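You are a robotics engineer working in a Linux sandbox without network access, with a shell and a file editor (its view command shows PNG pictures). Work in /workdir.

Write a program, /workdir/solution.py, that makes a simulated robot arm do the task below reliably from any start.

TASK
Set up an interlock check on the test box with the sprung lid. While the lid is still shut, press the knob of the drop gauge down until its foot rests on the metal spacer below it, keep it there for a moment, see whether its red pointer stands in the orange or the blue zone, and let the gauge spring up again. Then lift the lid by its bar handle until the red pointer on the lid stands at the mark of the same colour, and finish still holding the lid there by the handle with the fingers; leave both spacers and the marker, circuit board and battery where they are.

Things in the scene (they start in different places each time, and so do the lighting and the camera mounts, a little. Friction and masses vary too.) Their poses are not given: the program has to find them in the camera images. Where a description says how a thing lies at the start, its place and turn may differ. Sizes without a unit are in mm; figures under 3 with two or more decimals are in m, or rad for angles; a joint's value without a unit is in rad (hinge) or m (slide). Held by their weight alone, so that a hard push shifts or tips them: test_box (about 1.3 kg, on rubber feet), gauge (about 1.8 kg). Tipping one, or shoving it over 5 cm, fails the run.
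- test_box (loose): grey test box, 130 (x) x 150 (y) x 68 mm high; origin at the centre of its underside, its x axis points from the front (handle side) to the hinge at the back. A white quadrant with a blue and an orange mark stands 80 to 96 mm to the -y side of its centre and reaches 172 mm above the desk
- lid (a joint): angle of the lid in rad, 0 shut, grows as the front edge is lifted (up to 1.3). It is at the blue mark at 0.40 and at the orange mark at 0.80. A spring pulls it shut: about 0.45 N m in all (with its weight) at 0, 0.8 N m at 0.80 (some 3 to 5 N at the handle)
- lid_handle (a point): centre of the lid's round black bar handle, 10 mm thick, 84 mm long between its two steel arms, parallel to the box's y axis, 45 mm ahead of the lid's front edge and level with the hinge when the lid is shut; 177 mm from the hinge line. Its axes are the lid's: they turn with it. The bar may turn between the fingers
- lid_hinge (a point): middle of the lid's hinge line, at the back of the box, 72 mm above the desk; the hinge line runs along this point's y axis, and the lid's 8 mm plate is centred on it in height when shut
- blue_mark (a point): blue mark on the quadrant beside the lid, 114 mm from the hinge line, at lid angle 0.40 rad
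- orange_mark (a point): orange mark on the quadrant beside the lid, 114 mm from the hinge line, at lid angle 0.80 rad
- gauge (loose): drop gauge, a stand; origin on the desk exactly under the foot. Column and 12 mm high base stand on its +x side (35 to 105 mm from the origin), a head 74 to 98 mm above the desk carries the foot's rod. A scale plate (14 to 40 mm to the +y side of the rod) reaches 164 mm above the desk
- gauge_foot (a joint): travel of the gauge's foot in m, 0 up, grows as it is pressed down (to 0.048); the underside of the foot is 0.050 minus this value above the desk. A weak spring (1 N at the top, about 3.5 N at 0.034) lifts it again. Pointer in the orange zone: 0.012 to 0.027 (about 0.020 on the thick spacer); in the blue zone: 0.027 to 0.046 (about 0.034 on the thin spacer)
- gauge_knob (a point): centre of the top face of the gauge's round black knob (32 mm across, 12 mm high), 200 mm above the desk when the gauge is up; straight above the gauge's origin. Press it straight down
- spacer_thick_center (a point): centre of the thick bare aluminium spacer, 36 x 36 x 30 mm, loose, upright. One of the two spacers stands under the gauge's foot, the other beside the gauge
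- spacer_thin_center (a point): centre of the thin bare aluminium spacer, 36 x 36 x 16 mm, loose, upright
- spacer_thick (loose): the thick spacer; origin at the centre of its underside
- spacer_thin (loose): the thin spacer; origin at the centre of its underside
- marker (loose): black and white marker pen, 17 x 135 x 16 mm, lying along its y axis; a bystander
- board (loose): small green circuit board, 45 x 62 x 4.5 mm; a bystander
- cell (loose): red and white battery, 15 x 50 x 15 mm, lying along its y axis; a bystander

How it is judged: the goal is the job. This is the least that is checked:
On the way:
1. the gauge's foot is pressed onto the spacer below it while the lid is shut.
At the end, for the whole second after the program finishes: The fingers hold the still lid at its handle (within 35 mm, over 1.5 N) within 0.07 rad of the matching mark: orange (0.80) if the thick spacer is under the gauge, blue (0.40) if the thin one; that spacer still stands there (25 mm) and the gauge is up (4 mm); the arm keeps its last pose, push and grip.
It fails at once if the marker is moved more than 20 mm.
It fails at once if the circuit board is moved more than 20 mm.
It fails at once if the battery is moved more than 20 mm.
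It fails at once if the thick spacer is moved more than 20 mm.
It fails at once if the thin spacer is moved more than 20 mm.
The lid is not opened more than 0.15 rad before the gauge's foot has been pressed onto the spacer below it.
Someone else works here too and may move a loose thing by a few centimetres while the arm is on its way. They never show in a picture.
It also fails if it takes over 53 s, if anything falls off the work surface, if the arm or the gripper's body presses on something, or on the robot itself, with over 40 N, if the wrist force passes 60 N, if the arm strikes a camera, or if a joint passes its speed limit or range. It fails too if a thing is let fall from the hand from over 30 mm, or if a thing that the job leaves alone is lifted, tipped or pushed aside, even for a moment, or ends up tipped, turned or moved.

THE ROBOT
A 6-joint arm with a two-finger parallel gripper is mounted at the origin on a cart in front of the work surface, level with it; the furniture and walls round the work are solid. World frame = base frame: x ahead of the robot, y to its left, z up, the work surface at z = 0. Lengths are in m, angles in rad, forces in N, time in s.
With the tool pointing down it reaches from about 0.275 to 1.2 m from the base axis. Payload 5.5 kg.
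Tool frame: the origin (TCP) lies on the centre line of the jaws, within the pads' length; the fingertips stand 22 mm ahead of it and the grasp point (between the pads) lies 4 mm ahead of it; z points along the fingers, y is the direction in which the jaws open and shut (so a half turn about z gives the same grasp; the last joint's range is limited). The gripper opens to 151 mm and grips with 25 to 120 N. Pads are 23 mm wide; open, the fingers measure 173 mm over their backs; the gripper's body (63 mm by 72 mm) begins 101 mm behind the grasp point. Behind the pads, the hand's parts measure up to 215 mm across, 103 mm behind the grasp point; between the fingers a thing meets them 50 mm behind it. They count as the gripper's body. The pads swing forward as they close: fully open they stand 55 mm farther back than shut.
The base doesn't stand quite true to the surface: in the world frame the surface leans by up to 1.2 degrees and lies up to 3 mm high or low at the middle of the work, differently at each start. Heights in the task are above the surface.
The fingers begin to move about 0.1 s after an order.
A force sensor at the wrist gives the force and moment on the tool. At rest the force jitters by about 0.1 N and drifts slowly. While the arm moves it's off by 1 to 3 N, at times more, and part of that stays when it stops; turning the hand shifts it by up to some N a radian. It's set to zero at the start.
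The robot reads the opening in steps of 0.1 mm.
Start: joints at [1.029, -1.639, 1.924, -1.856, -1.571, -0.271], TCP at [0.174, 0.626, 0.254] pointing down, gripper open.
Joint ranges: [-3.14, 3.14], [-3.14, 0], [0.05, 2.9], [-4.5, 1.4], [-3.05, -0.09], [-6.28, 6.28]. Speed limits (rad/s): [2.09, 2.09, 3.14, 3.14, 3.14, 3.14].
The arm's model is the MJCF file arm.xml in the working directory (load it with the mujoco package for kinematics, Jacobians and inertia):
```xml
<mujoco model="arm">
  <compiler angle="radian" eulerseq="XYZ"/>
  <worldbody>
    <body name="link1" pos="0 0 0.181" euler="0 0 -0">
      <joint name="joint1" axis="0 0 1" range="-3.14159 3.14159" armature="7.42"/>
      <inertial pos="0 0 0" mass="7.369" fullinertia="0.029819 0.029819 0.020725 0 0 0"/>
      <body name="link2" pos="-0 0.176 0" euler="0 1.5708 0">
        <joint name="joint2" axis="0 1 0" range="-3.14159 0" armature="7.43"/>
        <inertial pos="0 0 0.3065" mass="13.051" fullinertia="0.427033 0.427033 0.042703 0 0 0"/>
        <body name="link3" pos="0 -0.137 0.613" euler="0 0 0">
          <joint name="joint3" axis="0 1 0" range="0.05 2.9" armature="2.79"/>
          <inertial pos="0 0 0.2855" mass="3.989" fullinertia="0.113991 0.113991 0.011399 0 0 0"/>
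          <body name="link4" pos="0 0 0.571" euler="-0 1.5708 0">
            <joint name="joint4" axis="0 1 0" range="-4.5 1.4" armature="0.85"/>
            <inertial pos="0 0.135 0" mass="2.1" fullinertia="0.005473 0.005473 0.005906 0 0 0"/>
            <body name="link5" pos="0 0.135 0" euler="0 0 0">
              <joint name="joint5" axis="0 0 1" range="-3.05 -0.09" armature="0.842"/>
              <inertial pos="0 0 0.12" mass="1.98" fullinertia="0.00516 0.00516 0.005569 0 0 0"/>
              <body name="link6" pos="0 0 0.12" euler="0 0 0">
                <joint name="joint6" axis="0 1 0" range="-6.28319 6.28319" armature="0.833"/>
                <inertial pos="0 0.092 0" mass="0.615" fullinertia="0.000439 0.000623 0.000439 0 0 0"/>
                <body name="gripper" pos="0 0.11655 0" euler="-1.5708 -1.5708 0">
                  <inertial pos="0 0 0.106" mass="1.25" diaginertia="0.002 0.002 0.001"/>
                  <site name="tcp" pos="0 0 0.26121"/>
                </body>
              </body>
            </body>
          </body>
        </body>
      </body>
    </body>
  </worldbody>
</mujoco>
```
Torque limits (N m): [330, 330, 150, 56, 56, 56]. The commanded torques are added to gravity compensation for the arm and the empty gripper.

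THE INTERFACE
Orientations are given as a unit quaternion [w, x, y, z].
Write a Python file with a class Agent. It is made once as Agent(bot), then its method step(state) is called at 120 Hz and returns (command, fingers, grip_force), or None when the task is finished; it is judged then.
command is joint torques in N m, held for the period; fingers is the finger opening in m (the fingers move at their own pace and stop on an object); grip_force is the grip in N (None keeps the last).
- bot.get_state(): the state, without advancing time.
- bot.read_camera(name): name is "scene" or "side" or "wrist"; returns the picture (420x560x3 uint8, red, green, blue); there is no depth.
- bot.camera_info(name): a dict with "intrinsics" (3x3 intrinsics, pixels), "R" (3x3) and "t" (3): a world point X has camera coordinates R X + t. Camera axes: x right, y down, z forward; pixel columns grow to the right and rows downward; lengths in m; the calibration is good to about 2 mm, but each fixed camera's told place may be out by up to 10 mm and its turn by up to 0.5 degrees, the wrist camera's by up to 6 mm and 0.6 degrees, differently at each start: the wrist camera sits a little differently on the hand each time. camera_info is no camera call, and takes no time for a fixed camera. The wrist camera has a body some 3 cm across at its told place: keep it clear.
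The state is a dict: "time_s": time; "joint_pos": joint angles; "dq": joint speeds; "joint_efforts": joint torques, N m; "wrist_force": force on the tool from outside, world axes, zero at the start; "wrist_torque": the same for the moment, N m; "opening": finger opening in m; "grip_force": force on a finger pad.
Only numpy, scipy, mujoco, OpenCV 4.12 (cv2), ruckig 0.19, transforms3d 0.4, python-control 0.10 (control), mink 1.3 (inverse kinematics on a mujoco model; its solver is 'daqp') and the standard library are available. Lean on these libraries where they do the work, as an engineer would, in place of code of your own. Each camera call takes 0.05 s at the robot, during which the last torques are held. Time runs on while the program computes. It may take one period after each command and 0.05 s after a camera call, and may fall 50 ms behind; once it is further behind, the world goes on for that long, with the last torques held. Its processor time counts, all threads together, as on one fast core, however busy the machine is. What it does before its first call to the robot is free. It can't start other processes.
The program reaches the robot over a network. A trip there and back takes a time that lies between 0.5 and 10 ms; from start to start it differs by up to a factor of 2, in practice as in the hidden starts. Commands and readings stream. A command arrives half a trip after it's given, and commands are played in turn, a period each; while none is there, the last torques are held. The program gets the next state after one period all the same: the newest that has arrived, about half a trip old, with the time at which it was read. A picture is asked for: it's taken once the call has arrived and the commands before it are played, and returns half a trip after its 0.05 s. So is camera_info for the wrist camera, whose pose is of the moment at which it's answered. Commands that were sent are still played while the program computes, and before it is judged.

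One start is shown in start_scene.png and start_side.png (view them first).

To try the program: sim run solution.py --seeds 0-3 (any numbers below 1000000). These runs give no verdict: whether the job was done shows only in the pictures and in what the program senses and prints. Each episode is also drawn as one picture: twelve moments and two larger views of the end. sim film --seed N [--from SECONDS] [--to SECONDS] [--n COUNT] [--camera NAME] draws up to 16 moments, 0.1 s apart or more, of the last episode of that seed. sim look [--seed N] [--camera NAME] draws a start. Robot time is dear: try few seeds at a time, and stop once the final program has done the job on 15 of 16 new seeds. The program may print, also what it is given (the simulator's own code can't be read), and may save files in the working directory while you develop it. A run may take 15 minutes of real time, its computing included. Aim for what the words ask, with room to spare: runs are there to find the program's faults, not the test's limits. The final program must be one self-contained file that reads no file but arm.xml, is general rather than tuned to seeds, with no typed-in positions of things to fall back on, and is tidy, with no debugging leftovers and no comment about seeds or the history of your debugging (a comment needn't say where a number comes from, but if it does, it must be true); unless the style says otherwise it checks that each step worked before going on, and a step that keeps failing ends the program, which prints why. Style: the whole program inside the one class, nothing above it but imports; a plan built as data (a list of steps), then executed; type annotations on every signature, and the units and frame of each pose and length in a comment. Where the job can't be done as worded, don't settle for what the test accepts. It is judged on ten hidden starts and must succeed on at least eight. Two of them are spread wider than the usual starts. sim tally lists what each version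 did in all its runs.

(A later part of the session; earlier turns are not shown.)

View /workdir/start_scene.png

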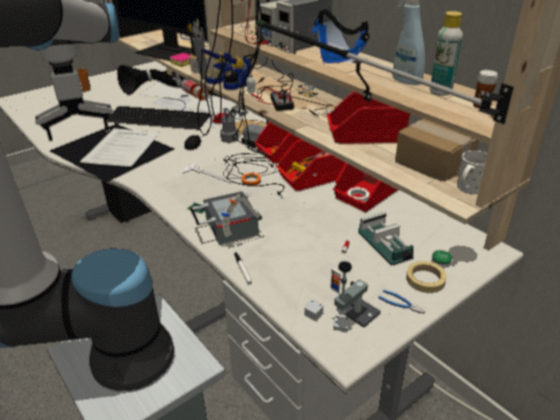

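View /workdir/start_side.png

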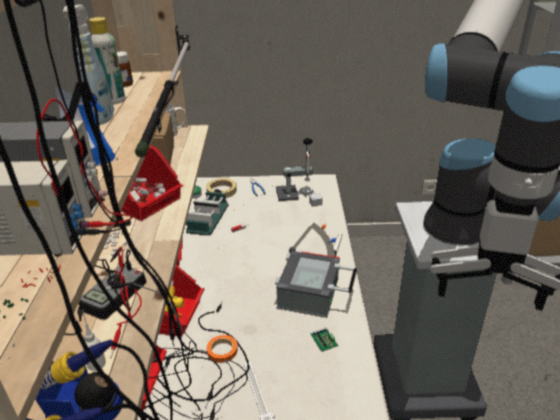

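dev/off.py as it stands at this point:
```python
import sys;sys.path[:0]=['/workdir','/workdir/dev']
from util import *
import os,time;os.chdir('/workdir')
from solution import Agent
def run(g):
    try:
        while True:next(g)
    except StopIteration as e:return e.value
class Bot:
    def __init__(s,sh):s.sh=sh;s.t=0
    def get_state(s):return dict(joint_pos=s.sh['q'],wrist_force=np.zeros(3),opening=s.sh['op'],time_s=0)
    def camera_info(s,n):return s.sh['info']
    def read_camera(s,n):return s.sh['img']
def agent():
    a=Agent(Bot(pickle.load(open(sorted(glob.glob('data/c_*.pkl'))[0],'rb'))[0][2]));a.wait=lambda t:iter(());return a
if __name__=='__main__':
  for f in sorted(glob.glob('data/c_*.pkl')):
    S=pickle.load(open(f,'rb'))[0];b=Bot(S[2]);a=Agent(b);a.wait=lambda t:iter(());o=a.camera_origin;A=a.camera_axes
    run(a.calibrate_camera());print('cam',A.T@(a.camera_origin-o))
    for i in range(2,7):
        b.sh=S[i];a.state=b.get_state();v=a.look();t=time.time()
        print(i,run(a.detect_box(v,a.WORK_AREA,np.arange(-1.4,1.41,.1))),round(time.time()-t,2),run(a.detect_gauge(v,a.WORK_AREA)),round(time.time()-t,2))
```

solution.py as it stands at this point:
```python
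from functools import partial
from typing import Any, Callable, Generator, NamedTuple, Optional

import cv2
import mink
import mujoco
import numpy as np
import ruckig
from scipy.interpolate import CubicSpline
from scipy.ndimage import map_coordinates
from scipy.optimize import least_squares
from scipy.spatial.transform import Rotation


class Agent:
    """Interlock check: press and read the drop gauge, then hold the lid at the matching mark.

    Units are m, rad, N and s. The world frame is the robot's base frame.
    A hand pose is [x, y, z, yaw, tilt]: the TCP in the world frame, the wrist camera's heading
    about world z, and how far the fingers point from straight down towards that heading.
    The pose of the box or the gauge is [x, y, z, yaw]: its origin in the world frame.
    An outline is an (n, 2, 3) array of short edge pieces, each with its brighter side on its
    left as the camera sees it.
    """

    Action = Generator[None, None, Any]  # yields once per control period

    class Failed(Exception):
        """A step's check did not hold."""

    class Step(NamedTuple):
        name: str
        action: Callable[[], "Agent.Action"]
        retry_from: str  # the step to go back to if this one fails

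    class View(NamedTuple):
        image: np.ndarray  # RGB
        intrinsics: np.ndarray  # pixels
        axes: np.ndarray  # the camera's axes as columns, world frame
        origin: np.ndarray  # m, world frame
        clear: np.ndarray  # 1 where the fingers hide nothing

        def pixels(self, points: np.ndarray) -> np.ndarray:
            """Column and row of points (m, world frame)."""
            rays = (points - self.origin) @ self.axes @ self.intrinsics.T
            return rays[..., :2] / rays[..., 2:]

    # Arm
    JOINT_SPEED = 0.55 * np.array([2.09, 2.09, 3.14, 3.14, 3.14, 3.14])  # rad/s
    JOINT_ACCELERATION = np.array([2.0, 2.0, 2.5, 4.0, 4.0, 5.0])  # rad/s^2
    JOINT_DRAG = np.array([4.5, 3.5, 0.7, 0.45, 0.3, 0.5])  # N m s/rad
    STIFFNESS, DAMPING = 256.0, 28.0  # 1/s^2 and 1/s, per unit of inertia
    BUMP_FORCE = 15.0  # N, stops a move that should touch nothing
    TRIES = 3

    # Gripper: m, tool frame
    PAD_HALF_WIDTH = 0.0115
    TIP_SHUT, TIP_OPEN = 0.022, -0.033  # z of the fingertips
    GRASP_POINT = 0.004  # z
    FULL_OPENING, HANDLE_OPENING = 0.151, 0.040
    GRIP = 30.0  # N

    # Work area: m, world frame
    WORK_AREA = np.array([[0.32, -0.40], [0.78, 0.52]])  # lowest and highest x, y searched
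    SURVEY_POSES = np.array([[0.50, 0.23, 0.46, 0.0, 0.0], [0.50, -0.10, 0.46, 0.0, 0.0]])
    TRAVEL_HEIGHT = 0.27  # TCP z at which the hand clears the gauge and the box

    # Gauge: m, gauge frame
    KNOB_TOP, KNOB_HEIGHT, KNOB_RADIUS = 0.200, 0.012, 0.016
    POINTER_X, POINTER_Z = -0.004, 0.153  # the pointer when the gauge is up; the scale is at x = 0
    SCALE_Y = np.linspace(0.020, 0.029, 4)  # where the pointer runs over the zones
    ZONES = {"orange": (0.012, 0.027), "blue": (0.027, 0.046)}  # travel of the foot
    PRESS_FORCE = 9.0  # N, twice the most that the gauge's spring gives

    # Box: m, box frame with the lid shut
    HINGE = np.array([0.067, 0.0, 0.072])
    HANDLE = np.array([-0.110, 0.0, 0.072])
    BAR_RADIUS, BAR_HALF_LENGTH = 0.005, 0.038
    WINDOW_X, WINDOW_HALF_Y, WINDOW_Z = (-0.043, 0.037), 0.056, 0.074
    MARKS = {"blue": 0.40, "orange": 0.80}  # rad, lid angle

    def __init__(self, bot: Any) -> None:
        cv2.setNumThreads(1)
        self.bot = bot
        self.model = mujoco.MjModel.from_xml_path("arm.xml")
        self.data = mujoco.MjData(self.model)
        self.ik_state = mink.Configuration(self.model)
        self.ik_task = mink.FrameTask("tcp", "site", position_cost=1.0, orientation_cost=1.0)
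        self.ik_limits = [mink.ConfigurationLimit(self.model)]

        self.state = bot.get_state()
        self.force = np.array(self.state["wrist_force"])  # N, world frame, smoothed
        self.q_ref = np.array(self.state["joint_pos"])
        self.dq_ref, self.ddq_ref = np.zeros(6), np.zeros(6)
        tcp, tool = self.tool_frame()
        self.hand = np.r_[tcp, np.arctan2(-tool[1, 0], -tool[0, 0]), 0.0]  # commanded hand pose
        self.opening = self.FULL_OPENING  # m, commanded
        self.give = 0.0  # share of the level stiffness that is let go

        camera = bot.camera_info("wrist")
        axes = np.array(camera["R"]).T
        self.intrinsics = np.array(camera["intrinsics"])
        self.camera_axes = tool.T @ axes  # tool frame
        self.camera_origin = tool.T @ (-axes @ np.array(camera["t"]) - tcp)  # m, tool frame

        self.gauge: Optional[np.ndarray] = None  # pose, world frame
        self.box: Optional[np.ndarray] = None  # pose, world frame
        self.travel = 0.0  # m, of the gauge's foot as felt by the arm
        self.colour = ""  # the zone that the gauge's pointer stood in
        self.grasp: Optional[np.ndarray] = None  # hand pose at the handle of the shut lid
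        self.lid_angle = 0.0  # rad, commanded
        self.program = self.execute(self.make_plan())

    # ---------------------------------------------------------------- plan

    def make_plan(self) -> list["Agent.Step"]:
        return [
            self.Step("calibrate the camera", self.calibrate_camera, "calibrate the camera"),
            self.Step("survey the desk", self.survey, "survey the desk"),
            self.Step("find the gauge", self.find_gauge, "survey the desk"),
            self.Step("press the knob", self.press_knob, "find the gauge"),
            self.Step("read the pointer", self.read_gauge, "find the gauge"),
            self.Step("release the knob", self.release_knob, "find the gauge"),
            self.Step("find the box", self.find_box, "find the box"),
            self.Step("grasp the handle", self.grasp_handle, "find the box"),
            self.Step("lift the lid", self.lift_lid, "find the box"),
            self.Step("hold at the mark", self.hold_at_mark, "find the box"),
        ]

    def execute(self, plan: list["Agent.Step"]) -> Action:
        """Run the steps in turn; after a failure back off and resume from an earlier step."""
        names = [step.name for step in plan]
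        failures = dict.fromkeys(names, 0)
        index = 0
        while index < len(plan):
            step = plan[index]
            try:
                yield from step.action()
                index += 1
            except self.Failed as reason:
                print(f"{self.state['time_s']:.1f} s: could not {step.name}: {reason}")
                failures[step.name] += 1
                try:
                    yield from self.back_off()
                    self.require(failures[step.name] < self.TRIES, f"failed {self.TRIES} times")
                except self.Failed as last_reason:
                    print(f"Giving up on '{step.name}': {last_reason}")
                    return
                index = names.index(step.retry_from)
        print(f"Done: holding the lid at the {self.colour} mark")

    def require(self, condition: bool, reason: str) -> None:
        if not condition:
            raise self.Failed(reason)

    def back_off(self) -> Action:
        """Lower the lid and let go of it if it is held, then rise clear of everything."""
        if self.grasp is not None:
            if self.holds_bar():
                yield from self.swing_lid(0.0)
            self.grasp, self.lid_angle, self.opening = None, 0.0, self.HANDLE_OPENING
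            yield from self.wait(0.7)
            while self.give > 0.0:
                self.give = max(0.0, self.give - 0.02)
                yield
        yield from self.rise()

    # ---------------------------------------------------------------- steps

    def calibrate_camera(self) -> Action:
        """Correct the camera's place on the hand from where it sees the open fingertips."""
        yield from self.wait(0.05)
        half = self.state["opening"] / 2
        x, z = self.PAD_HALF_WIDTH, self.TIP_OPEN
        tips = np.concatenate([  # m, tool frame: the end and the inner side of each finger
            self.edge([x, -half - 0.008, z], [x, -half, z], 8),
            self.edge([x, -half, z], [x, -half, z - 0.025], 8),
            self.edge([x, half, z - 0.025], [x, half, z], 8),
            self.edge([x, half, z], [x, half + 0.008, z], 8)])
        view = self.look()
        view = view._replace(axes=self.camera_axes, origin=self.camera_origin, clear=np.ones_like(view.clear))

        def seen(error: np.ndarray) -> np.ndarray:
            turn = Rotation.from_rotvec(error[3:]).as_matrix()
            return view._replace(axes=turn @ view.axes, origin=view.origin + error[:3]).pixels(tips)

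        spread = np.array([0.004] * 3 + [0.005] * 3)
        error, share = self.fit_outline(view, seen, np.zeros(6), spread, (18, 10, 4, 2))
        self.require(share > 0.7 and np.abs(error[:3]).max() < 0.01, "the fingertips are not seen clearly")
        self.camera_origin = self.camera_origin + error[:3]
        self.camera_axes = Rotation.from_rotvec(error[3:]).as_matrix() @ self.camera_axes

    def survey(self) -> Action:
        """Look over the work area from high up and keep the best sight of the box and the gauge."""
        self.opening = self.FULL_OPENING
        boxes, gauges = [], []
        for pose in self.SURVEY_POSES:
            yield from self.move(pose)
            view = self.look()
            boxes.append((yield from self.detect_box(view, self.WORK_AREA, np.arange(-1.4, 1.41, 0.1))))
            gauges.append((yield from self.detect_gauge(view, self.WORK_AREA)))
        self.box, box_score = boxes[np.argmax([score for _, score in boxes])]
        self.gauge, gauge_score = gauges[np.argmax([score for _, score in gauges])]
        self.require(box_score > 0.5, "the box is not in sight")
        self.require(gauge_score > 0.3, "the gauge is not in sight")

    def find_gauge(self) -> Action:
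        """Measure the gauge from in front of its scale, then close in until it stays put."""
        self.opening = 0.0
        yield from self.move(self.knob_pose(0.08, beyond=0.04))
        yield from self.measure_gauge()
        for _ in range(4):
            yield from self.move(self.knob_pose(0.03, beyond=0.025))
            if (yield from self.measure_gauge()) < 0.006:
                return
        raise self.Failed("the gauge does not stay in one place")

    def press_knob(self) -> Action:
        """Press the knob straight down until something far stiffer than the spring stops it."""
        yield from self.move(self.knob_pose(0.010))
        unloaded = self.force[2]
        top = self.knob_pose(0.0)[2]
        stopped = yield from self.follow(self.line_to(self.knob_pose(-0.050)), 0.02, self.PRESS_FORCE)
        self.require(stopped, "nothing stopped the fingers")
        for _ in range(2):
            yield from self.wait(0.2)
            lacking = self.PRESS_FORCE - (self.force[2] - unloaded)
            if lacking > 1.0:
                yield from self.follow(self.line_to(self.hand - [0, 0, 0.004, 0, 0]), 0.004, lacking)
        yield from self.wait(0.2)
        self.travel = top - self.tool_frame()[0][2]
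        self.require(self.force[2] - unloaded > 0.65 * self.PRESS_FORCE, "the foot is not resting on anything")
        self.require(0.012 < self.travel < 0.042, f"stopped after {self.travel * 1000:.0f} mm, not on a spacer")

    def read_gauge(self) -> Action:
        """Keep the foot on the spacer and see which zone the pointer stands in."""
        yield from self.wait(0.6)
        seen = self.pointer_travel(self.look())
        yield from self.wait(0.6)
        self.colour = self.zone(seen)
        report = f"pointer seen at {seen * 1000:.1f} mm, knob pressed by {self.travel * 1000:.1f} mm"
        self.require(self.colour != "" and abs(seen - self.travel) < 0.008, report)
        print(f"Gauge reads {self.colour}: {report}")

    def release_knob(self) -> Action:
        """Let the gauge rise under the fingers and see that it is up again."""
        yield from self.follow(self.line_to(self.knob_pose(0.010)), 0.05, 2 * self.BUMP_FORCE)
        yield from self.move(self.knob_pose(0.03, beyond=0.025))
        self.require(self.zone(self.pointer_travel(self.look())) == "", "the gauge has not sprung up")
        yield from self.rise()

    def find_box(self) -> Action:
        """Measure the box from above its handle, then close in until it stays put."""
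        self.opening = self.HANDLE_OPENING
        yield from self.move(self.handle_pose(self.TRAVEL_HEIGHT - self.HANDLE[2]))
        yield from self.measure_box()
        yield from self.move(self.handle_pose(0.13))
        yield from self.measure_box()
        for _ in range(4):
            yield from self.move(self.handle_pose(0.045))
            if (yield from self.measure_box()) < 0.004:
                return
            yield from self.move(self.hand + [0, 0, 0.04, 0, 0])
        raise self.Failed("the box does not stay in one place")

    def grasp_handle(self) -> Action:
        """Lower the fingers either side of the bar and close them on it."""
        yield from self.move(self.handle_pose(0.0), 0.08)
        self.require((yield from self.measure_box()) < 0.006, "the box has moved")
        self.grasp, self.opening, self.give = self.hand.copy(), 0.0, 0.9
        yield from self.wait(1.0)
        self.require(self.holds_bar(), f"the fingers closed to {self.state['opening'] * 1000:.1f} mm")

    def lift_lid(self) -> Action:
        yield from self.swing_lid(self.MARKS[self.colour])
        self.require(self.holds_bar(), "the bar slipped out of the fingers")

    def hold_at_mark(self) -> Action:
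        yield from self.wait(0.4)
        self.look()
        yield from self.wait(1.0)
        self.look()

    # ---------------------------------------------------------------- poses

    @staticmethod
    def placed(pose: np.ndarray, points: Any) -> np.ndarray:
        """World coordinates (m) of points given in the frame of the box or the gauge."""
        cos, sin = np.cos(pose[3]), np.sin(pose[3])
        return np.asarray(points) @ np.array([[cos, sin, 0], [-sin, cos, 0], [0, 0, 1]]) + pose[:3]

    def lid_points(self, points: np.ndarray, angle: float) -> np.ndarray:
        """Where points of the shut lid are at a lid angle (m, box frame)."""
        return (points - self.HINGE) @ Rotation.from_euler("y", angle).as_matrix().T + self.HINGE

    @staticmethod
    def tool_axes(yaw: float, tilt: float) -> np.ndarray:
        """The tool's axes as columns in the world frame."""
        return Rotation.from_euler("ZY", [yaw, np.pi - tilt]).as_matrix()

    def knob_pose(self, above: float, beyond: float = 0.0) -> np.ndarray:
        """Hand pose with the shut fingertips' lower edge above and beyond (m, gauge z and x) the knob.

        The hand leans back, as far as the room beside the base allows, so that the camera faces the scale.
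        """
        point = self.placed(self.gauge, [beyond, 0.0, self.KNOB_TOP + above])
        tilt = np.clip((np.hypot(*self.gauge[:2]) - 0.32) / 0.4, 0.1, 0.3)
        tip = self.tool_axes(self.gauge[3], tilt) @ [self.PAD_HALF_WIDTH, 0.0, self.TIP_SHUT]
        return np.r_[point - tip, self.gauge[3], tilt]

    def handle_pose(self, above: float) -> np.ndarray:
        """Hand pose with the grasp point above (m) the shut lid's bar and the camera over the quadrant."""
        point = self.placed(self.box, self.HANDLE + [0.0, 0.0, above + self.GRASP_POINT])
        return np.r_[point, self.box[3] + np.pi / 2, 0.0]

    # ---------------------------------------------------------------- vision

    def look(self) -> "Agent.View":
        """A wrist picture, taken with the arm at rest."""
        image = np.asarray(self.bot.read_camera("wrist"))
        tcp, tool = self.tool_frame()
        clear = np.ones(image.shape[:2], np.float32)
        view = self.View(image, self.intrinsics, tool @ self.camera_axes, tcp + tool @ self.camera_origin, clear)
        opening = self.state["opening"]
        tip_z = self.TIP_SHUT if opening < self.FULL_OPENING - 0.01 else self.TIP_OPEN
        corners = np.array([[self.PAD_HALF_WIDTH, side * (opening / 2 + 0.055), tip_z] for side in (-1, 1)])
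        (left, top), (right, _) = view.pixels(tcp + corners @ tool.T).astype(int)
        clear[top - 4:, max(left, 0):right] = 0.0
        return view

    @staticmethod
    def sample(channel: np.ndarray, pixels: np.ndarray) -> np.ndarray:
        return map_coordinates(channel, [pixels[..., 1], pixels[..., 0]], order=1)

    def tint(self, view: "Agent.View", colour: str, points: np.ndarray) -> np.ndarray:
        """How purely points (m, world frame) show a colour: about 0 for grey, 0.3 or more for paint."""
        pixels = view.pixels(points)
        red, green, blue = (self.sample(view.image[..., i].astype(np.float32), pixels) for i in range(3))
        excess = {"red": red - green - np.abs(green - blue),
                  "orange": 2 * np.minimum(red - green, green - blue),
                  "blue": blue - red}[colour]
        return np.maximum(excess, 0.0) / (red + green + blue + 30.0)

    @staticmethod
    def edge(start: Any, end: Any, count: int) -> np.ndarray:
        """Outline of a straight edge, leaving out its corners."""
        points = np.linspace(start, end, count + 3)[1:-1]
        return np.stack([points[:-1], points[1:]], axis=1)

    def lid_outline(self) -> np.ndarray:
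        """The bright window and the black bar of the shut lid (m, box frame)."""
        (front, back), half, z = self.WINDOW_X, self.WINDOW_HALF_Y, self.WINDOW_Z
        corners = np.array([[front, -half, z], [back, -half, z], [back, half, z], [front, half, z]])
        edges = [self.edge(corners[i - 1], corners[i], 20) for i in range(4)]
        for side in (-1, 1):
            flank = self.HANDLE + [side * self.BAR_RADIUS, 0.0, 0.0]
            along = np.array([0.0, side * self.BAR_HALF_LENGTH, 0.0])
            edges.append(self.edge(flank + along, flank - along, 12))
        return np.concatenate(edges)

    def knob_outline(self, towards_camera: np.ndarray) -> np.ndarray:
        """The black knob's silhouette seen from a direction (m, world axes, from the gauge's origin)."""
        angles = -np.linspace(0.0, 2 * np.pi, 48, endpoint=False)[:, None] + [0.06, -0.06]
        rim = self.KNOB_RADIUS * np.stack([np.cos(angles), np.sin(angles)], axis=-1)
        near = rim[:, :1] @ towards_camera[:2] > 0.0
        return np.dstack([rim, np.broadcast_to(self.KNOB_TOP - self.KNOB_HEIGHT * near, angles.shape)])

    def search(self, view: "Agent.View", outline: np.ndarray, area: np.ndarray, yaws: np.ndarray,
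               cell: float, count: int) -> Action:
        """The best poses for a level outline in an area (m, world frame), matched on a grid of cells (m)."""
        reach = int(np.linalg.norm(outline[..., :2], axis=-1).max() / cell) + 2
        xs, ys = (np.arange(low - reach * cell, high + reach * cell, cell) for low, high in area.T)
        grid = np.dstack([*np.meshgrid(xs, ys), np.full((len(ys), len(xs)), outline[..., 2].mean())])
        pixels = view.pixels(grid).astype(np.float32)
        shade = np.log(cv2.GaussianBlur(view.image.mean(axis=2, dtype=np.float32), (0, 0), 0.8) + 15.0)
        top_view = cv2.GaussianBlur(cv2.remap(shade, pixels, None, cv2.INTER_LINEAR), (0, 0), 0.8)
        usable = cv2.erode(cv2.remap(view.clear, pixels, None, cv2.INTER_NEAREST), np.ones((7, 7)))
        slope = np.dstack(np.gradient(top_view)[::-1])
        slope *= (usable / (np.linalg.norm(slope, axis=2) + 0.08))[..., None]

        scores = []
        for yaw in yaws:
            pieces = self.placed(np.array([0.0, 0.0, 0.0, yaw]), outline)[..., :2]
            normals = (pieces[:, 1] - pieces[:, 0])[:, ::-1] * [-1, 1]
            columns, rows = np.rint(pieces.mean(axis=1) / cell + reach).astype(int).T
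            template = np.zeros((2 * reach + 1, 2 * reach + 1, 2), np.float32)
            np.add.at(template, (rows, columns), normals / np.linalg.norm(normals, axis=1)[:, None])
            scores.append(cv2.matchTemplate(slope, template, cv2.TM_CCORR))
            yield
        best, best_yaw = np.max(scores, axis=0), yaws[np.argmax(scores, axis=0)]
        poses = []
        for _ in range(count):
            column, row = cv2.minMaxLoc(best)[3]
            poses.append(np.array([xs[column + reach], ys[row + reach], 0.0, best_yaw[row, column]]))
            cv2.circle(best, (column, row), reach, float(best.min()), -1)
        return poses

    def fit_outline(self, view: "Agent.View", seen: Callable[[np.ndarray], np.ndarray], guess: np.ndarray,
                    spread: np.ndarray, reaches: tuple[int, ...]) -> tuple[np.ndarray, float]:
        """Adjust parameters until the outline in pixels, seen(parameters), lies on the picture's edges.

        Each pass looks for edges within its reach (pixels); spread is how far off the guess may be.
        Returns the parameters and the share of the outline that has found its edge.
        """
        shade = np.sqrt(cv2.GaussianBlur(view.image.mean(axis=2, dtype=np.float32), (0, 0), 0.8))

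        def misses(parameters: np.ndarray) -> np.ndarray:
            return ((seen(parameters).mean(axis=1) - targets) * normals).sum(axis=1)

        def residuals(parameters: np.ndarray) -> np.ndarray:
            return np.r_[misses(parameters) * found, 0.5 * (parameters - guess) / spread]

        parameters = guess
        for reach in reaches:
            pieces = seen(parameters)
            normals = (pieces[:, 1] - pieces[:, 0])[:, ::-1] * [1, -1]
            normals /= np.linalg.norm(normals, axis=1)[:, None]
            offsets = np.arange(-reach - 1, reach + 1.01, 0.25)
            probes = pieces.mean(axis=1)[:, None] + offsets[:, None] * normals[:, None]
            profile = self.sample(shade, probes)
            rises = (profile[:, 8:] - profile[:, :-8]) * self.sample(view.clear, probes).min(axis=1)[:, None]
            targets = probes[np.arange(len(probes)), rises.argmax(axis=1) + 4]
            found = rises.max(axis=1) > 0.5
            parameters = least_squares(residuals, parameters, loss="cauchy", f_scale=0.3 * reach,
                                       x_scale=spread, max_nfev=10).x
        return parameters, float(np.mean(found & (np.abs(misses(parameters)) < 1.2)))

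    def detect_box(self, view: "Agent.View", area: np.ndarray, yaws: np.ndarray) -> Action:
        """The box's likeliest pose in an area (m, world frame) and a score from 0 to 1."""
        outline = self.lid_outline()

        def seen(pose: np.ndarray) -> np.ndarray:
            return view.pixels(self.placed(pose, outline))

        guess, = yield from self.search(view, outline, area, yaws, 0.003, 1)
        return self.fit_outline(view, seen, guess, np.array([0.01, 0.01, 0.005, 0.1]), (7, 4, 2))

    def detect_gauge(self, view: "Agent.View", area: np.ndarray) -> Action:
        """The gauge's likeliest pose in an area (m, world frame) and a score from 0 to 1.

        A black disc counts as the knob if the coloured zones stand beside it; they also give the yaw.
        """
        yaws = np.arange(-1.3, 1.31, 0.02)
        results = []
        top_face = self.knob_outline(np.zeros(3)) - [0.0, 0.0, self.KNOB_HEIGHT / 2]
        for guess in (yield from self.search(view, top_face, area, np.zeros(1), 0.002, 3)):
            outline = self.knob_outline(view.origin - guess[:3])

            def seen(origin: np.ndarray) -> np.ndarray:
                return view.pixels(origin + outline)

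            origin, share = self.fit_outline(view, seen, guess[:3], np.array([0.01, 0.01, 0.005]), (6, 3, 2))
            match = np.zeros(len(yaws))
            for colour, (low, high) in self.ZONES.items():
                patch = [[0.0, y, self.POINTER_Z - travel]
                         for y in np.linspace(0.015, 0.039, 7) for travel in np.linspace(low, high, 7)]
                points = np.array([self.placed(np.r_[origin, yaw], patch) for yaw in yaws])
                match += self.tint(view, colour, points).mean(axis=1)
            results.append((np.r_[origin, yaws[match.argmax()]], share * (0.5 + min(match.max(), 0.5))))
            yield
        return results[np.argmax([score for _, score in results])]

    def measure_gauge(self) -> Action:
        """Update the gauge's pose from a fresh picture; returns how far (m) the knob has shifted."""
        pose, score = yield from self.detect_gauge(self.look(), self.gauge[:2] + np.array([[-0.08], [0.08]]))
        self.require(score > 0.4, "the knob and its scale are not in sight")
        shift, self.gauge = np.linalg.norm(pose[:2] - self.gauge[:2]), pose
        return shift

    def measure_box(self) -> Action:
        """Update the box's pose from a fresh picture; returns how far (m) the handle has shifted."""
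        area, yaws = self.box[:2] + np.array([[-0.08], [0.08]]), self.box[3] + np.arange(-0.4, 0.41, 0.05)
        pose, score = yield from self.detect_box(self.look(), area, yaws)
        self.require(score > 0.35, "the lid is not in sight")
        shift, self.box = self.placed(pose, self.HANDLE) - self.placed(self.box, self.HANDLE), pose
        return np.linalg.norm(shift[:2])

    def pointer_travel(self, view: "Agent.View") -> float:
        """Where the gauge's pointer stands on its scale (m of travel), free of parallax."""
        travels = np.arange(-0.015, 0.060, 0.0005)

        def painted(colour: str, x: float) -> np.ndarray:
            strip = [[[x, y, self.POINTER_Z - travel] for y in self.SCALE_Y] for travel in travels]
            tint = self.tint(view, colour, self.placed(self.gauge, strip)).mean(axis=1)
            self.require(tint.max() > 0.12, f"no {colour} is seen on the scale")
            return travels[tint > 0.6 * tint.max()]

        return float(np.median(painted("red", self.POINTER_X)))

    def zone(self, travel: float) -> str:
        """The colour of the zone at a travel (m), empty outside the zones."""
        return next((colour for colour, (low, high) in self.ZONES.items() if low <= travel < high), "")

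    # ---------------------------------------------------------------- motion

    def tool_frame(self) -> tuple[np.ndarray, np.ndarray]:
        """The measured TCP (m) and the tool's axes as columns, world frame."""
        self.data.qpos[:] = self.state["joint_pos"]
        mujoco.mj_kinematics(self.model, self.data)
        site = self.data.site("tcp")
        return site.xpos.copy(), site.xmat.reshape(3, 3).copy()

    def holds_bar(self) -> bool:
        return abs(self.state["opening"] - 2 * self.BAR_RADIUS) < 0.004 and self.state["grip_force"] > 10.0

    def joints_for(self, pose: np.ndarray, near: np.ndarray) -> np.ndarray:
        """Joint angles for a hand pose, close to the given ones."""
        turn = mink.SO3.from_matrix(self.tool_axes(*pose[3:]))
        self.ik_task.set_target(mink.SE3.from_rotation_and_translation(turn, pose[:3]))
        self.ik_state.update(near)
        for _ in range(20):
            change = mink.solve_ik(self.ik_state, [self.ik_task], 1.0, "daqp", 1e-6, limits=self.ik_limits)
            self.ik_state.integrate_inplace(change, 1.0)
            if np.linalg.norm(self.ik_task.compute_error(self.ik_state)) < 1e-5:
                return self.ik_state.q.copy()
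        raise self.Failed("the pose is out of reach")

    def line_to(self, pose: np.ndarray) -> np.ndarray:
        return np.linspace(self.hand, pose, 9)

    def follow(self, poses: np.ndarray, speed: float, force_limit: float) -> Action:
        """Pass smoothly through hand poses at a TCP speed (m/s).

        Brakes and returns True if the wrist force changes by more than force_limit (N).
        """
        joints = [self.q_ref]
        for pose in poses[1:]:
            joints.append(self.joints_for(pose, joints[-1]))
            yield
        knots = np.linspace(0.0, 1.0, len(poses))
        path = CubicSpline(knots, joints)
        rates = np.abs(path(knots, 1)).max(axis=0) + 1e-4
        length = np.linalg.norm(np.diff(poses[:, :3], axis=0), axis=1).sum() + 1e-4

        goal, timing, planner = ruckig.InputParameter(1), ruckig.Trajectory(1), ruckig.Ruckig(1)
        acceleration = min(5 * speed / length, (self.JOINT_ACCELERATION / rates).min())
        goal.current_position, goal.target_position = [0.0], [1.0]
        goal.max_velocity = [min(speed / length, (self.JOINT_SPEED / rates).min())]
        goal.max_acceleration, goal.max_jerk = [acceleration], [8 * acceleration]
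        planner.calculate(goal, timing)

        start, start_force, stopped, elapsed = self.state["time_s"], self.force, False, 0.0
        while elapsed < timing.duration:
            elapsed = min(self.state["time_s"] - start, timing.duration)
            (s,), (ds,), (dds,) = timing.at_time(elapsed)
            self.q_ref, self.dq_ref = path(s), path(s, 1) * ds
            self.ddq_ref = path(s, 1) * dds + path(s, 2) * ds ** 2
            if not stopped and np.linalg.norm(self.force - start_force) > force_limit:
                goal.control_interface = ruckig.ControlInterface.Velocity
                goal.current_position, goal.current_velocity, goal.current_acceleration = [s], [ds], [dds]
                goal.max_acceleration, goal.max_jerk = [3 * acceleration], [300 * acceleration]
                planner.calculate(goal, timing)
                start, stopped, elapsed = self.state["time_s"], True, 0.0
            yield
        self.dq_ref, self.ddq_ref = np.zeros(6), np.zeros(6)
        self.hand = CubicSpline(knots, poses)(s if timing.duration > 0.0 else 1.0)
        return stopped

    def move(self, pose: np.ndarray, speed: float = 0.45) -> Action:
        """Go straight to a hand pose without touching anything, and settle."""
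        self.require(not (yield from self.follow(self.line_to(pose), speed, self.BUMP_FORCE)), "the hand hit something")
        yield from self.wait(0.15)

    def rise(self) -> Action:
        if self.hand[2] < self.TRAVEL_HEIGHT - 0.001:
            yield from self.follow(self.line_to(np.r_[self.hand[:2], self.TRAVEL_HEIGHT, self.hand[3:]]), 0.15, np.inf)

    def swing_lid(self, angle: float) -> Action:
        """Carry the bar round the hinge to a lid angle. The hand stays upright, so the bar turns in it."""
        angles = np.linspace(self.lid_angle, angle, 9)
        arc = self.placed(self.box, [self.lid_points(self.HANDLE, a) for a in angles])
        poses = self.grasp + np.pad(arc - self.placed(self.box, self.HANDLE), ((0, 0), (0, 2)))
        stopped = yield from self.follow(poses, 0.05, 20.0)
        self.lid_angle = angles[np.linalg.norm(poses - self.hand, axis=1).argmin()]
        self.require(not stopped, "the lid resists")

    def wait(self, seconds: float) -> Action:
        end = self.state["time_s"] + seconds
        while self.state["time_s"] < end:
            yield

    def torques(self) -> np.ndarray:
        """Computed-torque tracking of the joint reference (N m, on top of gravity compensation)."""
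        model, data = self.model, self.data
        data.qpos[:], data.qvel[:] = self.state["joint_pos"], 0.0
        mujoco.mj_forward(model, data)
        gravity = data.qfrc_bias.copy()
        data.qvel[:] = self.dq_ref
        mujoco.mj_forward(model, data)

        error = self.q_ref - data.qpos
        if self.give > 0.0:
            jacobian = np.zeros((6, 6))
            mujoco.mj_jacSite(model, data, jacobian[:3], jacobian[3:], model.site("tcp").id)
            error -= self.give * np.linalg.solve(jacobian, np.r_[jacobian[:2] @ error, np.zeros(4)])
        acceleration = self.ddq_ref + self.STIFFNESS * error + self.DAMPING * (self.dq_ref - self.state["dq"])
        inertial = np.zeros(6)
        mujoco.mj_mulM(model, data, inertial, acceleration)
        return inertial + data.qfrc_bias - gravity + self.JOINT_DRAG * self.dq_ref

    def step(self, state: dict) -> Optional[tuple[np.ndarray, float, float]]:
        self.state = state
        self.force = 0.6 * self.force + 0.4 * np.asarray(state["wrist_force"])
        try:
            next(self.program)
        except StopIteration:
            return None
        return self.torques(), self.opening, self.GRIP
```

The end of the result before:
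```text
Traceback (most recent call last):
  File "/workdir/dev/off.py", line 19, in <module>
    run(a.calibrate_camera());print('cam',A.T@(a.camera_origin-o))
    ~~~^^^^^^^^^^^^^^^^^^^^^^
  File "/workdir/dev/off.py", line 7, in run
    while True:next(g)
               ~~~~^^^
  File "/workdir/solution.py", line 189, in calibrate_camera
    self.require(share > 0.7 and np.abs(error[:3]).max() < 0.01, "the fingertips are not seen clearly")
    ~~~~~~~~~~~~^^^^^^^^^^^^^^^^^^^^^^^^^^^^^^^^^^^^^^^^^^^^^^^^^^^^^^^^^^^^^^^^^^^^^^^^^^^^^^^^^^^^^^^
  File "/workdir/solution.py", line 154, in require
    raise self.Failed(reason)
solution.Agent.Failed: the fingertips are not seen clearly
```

```bash
cd /workdir; for s in $(seq 0 23); do sim look --seed $s --camera wrist; done | awk '{print $2}' > wl.txt; cat > dev/cal.py <<'E'
from off import *
out=[]
for f in open('wl.txt'):
    a=agent();im=cv2.imread(f.strip())[...,::-1].copy();a.bot.sh=dict(a.bot.sh,img=im,op=.1508);a.state=a.bot.get_state()
    fo=a.fit_outline;im2=cv2.resize(im[...,::-1],None,fx=3,fy=3)
    def w(v,seen,*r):
        e,s=fo(v,seen,*r);print((e*1e3).round(1),s)
        for p in seen(e).mean(1):cv2.circle(im2,tuple((p*3+1).round().astype(int)),1,(0,255,0),-1)
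        return e,s
    a.fit_outline=w
    try:run(a.calibrate_camera())
    except a.Failed:print('fail')
    out.append(np.hstack([im2[690:900,290:490],im2[690:900,1200:1400]]))
cv2.imwrite('m.png',np.vstack([np.hstack(out[i:i+4]) for i in range(0,24,4)]))
E
python dev/cal.py
```

View /workdir/m.png

```text
[  9.1  -2.5 -10.1  -0.9  -0.2   5.7] 0.21875
fail
[ 6.9  3.5 -8.4 -2.9  0.   4.6] 0.375
fail
[ 10.4  -3.1 -12.6   3.2  -0.   -7.6] 0.40625
fail
[ 2.4 -1.6 -2.9  0.4 -0.8  1.3] 0.46875
fail
[ 4.9 -4.7  0.2  0.4  0.5  0.6] 0.09375
fail
[ 9.7  3.7 -1.6 -4.3  0.3  4.8] 0.21875
fail
[ 6.4 -2.5 -8.9 -0.6 -0.3  2.9] 0.25
fail
[ 5.7  5.6 -4.3 -0.8  0.4 38.9] 0.3125
fail
[ 5.7  3.3 -1.6 -0.7  0.5 27. ] 0.4375
fail
[ 4.2 -5.  -7.8  1.1  0.1  0.3] 0.375
fail
[ 10.8   3.1 -17.7  -1.5  -0.2   1.3] 0.21875
fail
[ 11.6  -3.6 -15.2   2.5  -0.   -5.8] 0.28125
fail
[ 2.7 -1.6 -5.1 -0.3 -0.2  1.5] 0.40625
fail
[  6.3  -8.9  -5.2  -1.8   0.1 -41.1] 0.3125
fail
[  9.6   1.1 -13.6  -0.6   0.4  -0.4] 0.1875
fail
[  1.5   0.7 -11.    0.3  -0.1 -58. ] 0.21875
fail
[ 7.2  0.2 -5.8  1.3 -0.1 -3.1] 0.3125
fail
[ 3.3 -0.5 -0.1 -0.   1.1 -1. ] 0.21875
fail
[  9.1   5.7 -16.3  -4.1  -0.   44.4] 0.3125
fail
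[ 5.5  3.1 -3.6 -1.8 -0.1 17.9] 0.34375
fail
[  6.4   0.1 -11.2  -1.2  -0.    3.2] 0.25
fail
[ 6.8 -1.3 -2.2 -0.6 -0.1  6.8] 0.21875
fail
[  6.7  -2.2 -11.3   0.   -0.3   0.9] 0.34375
fail
[ 6.3 -2.3 -5.1  2.3 -0.1 -4.3] 0.375
fail
```

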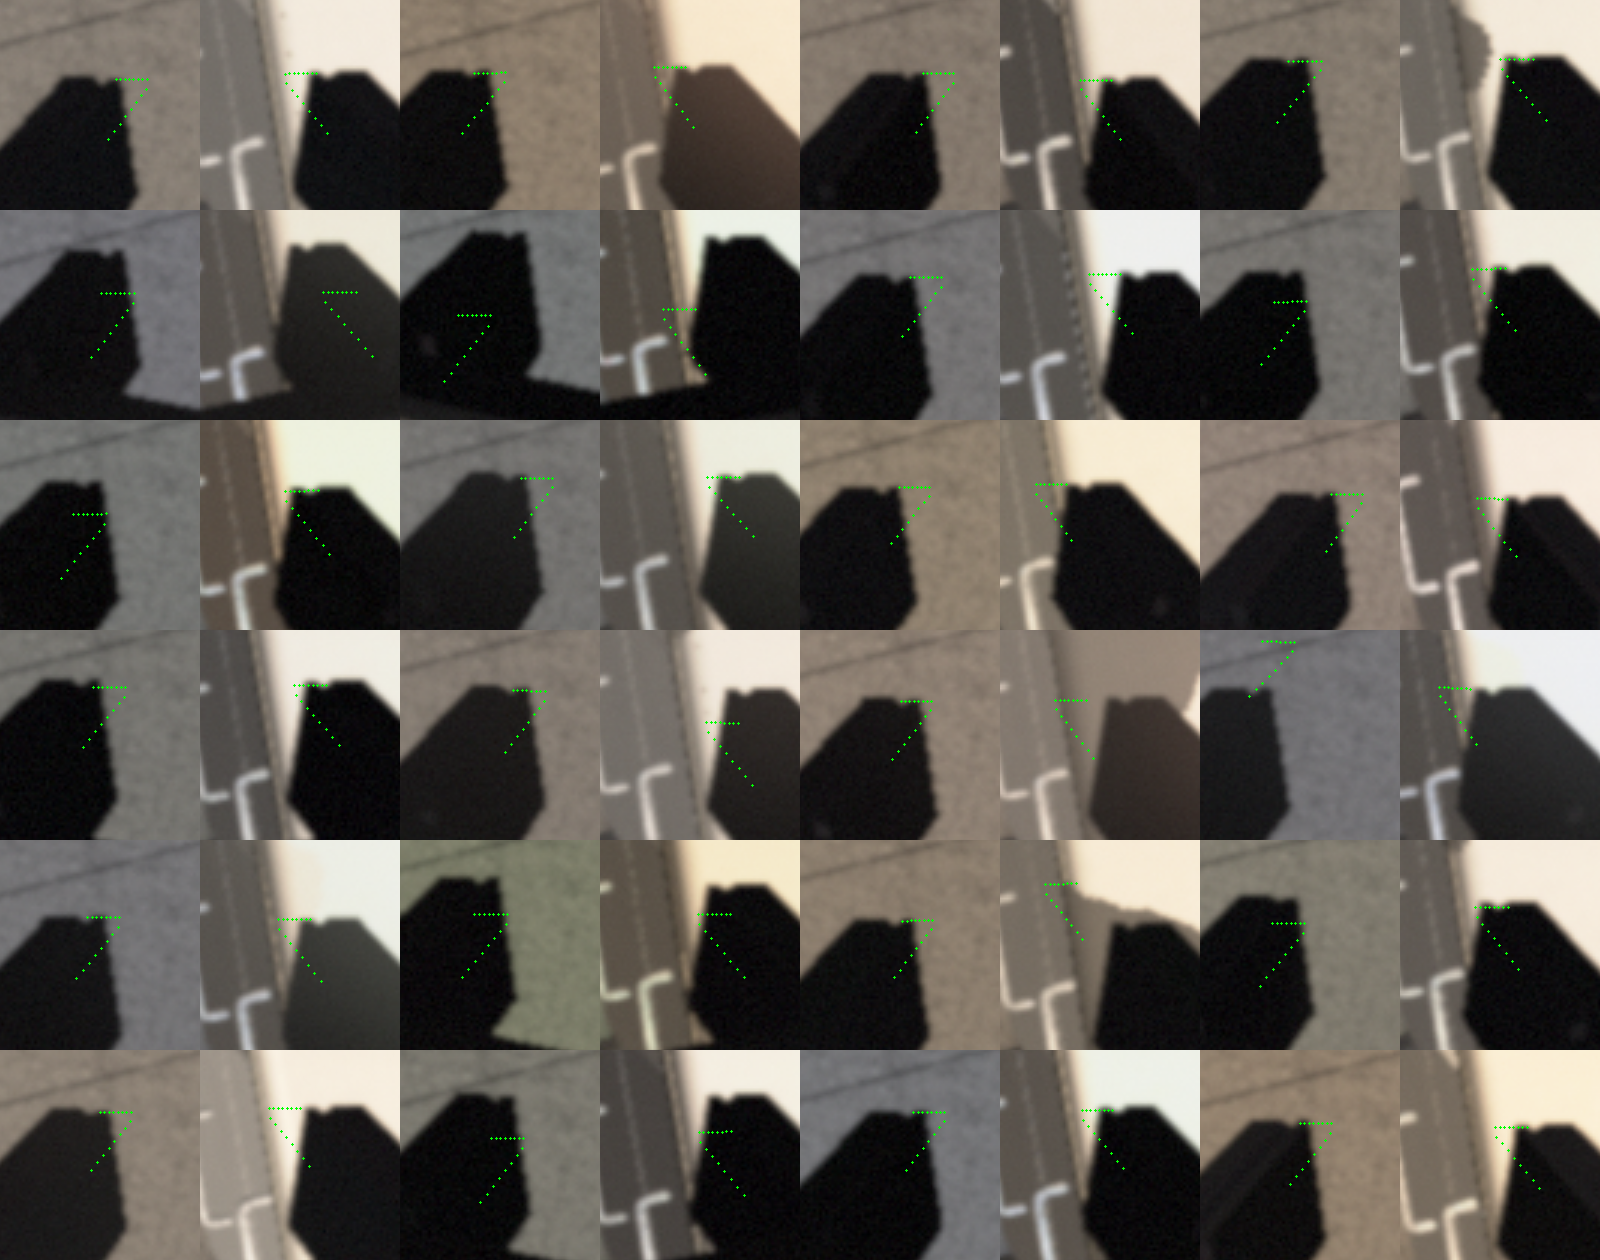

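```bash
cd /workdir; python - <<'E'
s=open('solution.py').read()
s=s.replace('''        tips = np.concatenate([  # m, tool frame: the end and the inner side of each finger
''','''        tips = np.concatenate([  # m, tool frame: the near and the inner edge of each finger's end
''')
s=s.replace("[x, -half, z - 0.025]","[-x, -half, z]").replace("[x, half, z - 0.025]","[-x, half, z]")
s=s.replace('''        spread = np.array([0.004] * 3 + [0.005] * 3)
        error, share = self.fit_outline(view, seen, np.zeros(6), spread, (18, 10, 4, 2))
''','''        shifts = np.mgrid[-8:9, -8:9, -8:9:2].reshape(3, -1).T * 0.001  # m, tool frame
        pieces = view.pixels(tips - shifts[:, None, None])
        middles, across = pieces.mean(axis=2), 2.5 * self.normals(pieces)
        shade = np.log(view.image.mean(axis=2) + 15.0)
        contrast = np.minimum(self.sample(shade, middles + across) - self.sample(shade, middles - across), 1.0)
        guess = np.r_[shifts[contrast.sum(axis=1).argmax()], np.zeros(3)]
        error, share = self.fit_outline(view, seen, guess, np.array([0.004] * 3 + [0.003] * 3), (4, 2))
''')
s=s.replace('''            normals = (pieces[:, 1] - pieces[:, 0])[:, ::-1] * [1, -1]
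            normals /= np.linalg.norm(normals, axis=1)[:, None]
''','''            normals = self.normals(pieces)
''')
s=s.replace('''            normals = (pieces[:, 1] - pieces[:, 0])[:, ::-1] * [-1, 1]
''','').replace("normals / np.linalg.norm(normals, axis=1)[:, None])","-self.normals(pieces))")
s=s.replace('''    def lid_outline(''','''    @staticmethod
    def normals(pieces: np.ndarray) -> np.ndarray:
        """Unit vectors towards the brighter side of an outline given in pixels."""
        across = (pieces[..., 1, :] - pieces[..., 0, :])[..., ::-1] * [1, -1]
        return across / np.linalg.norm(across, axis=-1, keepdims=True)

    def lid_outline(''')
open('solution.py','w').write(s)
E
python dev/cal.py; python dev/off.py
```

View /workdir/m.png

```text
[ 2.3 -2.5  3.3 -0.9 -0.1  1.9] 0.84375
[ 1.8  3.4  1.9 -1.3 -0.   4.5] 1.0
[ 3.8 -2.7  0.9  0.8 -0.2 -5.7] 0.96875
[-1.1 -1.1  3.8 -0.4  0.1  0.9] 1.0
[-1.1 -0.7 -3.6 -1.2 -0.1  6.3] 1.0
[-4.7 -3.  -1.3  0.9 -0.3 -5.1] 0.96875
[-0.8 -2.8  5.8 -0.5  0.   0.9] 0.90625
[-0.3  0.6  2.8 -0.9 -0.   4.8] 0.96875
[ 0.9 -0.1  2.7  0.5 -0.1 -7.9] 1.0
[-1.2 -3.7  2.5  0.4  0.  -1.2] 1.0
[ 3.   3.  -1.4 -0.8 -0.1  1.9] 0.875
[ 4.2 -3.8 -0.3  1.  -0.2 -4.6] 0.9375
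[-3.  -0.5  5.1  0.2  0.1 -1.1] 0.9375
[-1.  -4.6  3.6  0.8 -0.1 -2.3] 0.90625
[ 1.5 -2.1  2.  -0.4  0.   1.1] 0.96875
[-1.4  4.6  4.5  0.6 -0.1 -1.9] 0.96875
[ 2.4 -0.4  4.2  0.8 -0.2 -2.8] 0.875
[-4.5 -1.1  4.9  0.7 -0.1 -8.1] 1.0
[ 2.4 -2.2  5.6  0.8  0.  -4.2] 1.0
[ 0.7  1.5  1.3  0.6 -0.1 -6.3] 0.96875
[-0.9 -1.2  3.6 -0.3  0.1  0.6] 0.96875
[-2.8 -1.7  2.9  0.2 -0.1 -0. ] 0.875
[ 1.5 -2.  -0.5 -1.   0.   3.1] 0.96875
[ 0.5 -2.4  6.4  0.9 -0.  -5.6] 1.0
cam [ 0.0031 -0.0017  0.0001]
2 (array([ 0.6027,  0.1577, -0.0004,  0.2744]), 0.9807692307692307) 0.68 (array([ 0.5159,  0.2214, -0.0342, -0.74  ]), np.float64(0.2889835722744465)) 0.87
3 (array([ 0.6041,  0.1581, -0.0015,  0.2738]), 0.7403846153846154) 0.76 (array([ 0.4791,  0.3479, -0.0303,  1.22  ]), np.float64(0.293119702488184)) 0.95
4 (array([ 0.606 ,  0.1604, -0.0051,  0.2741]), 0.7403846153846154) 0.74 (array([ 0.482 , -0.0197,  0.0347,  1.18  ]), np.float64(0.3295389572158456)) 0.93
5 (array([ 0.6093,  0.1631, -0.0081,  0.2735]), 0.5576923076923077) 0.67 (array([ 0.6642, -0.0052, -0.0255, -1.22  ]), np.float64(0.24499528110027313)) 0.82
6 (array([ 0.603 ,  0.1584, -0.0015,  0.2741]), 1.0) 0.65 (array([ 0.6878,  0.31  , -0.0046, -1.08  ]), np.float64(0.3217111714184284)) 0.79
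cam [-0.0023 -0.003   0.0013]
2 (array([ 0.5682,  0.1836,  0.0047, -0.014 ]), 1.0) 0.71 (array([0.5024, 0.1595, 0.    , 0.94  ]), np.float64(0.2836259392400583)) 0.87
3 (array([ 0.57  ,  0.1803,  0.0061, -0.0173]), 0.8942307692307693) 0.66 (array([ 0.4986, -0.1288, -0.0676,  0.08  ]), np.float64(0.6731835976243019)) 0.8
4 (array([ 0.3949, -0.339 , -0.0162,  0.8443]), 0.28846153846153844) 0.69 (array([0.6964, 0.0237, 0.0113, 0.1   ]), np.float64(0.2736770063638687)) 0.87
5 (array([ 0.6924, -0.28  , -0.0012, -0.0103]), 0.2980769230769231) 0.7 (array([ 0.5011, -0.0943, -0.0322,  0.16  ]), 1.0) 0.82
6 (array([ 0.5719,  0.1836,  0.0047, -0.0164]), 0.9423076923076923) 0.6 (array([ 0.6896,  0.3087,  0.0039, -1.06  ]), np.float64(0.3045038941005866)) 0.72
```

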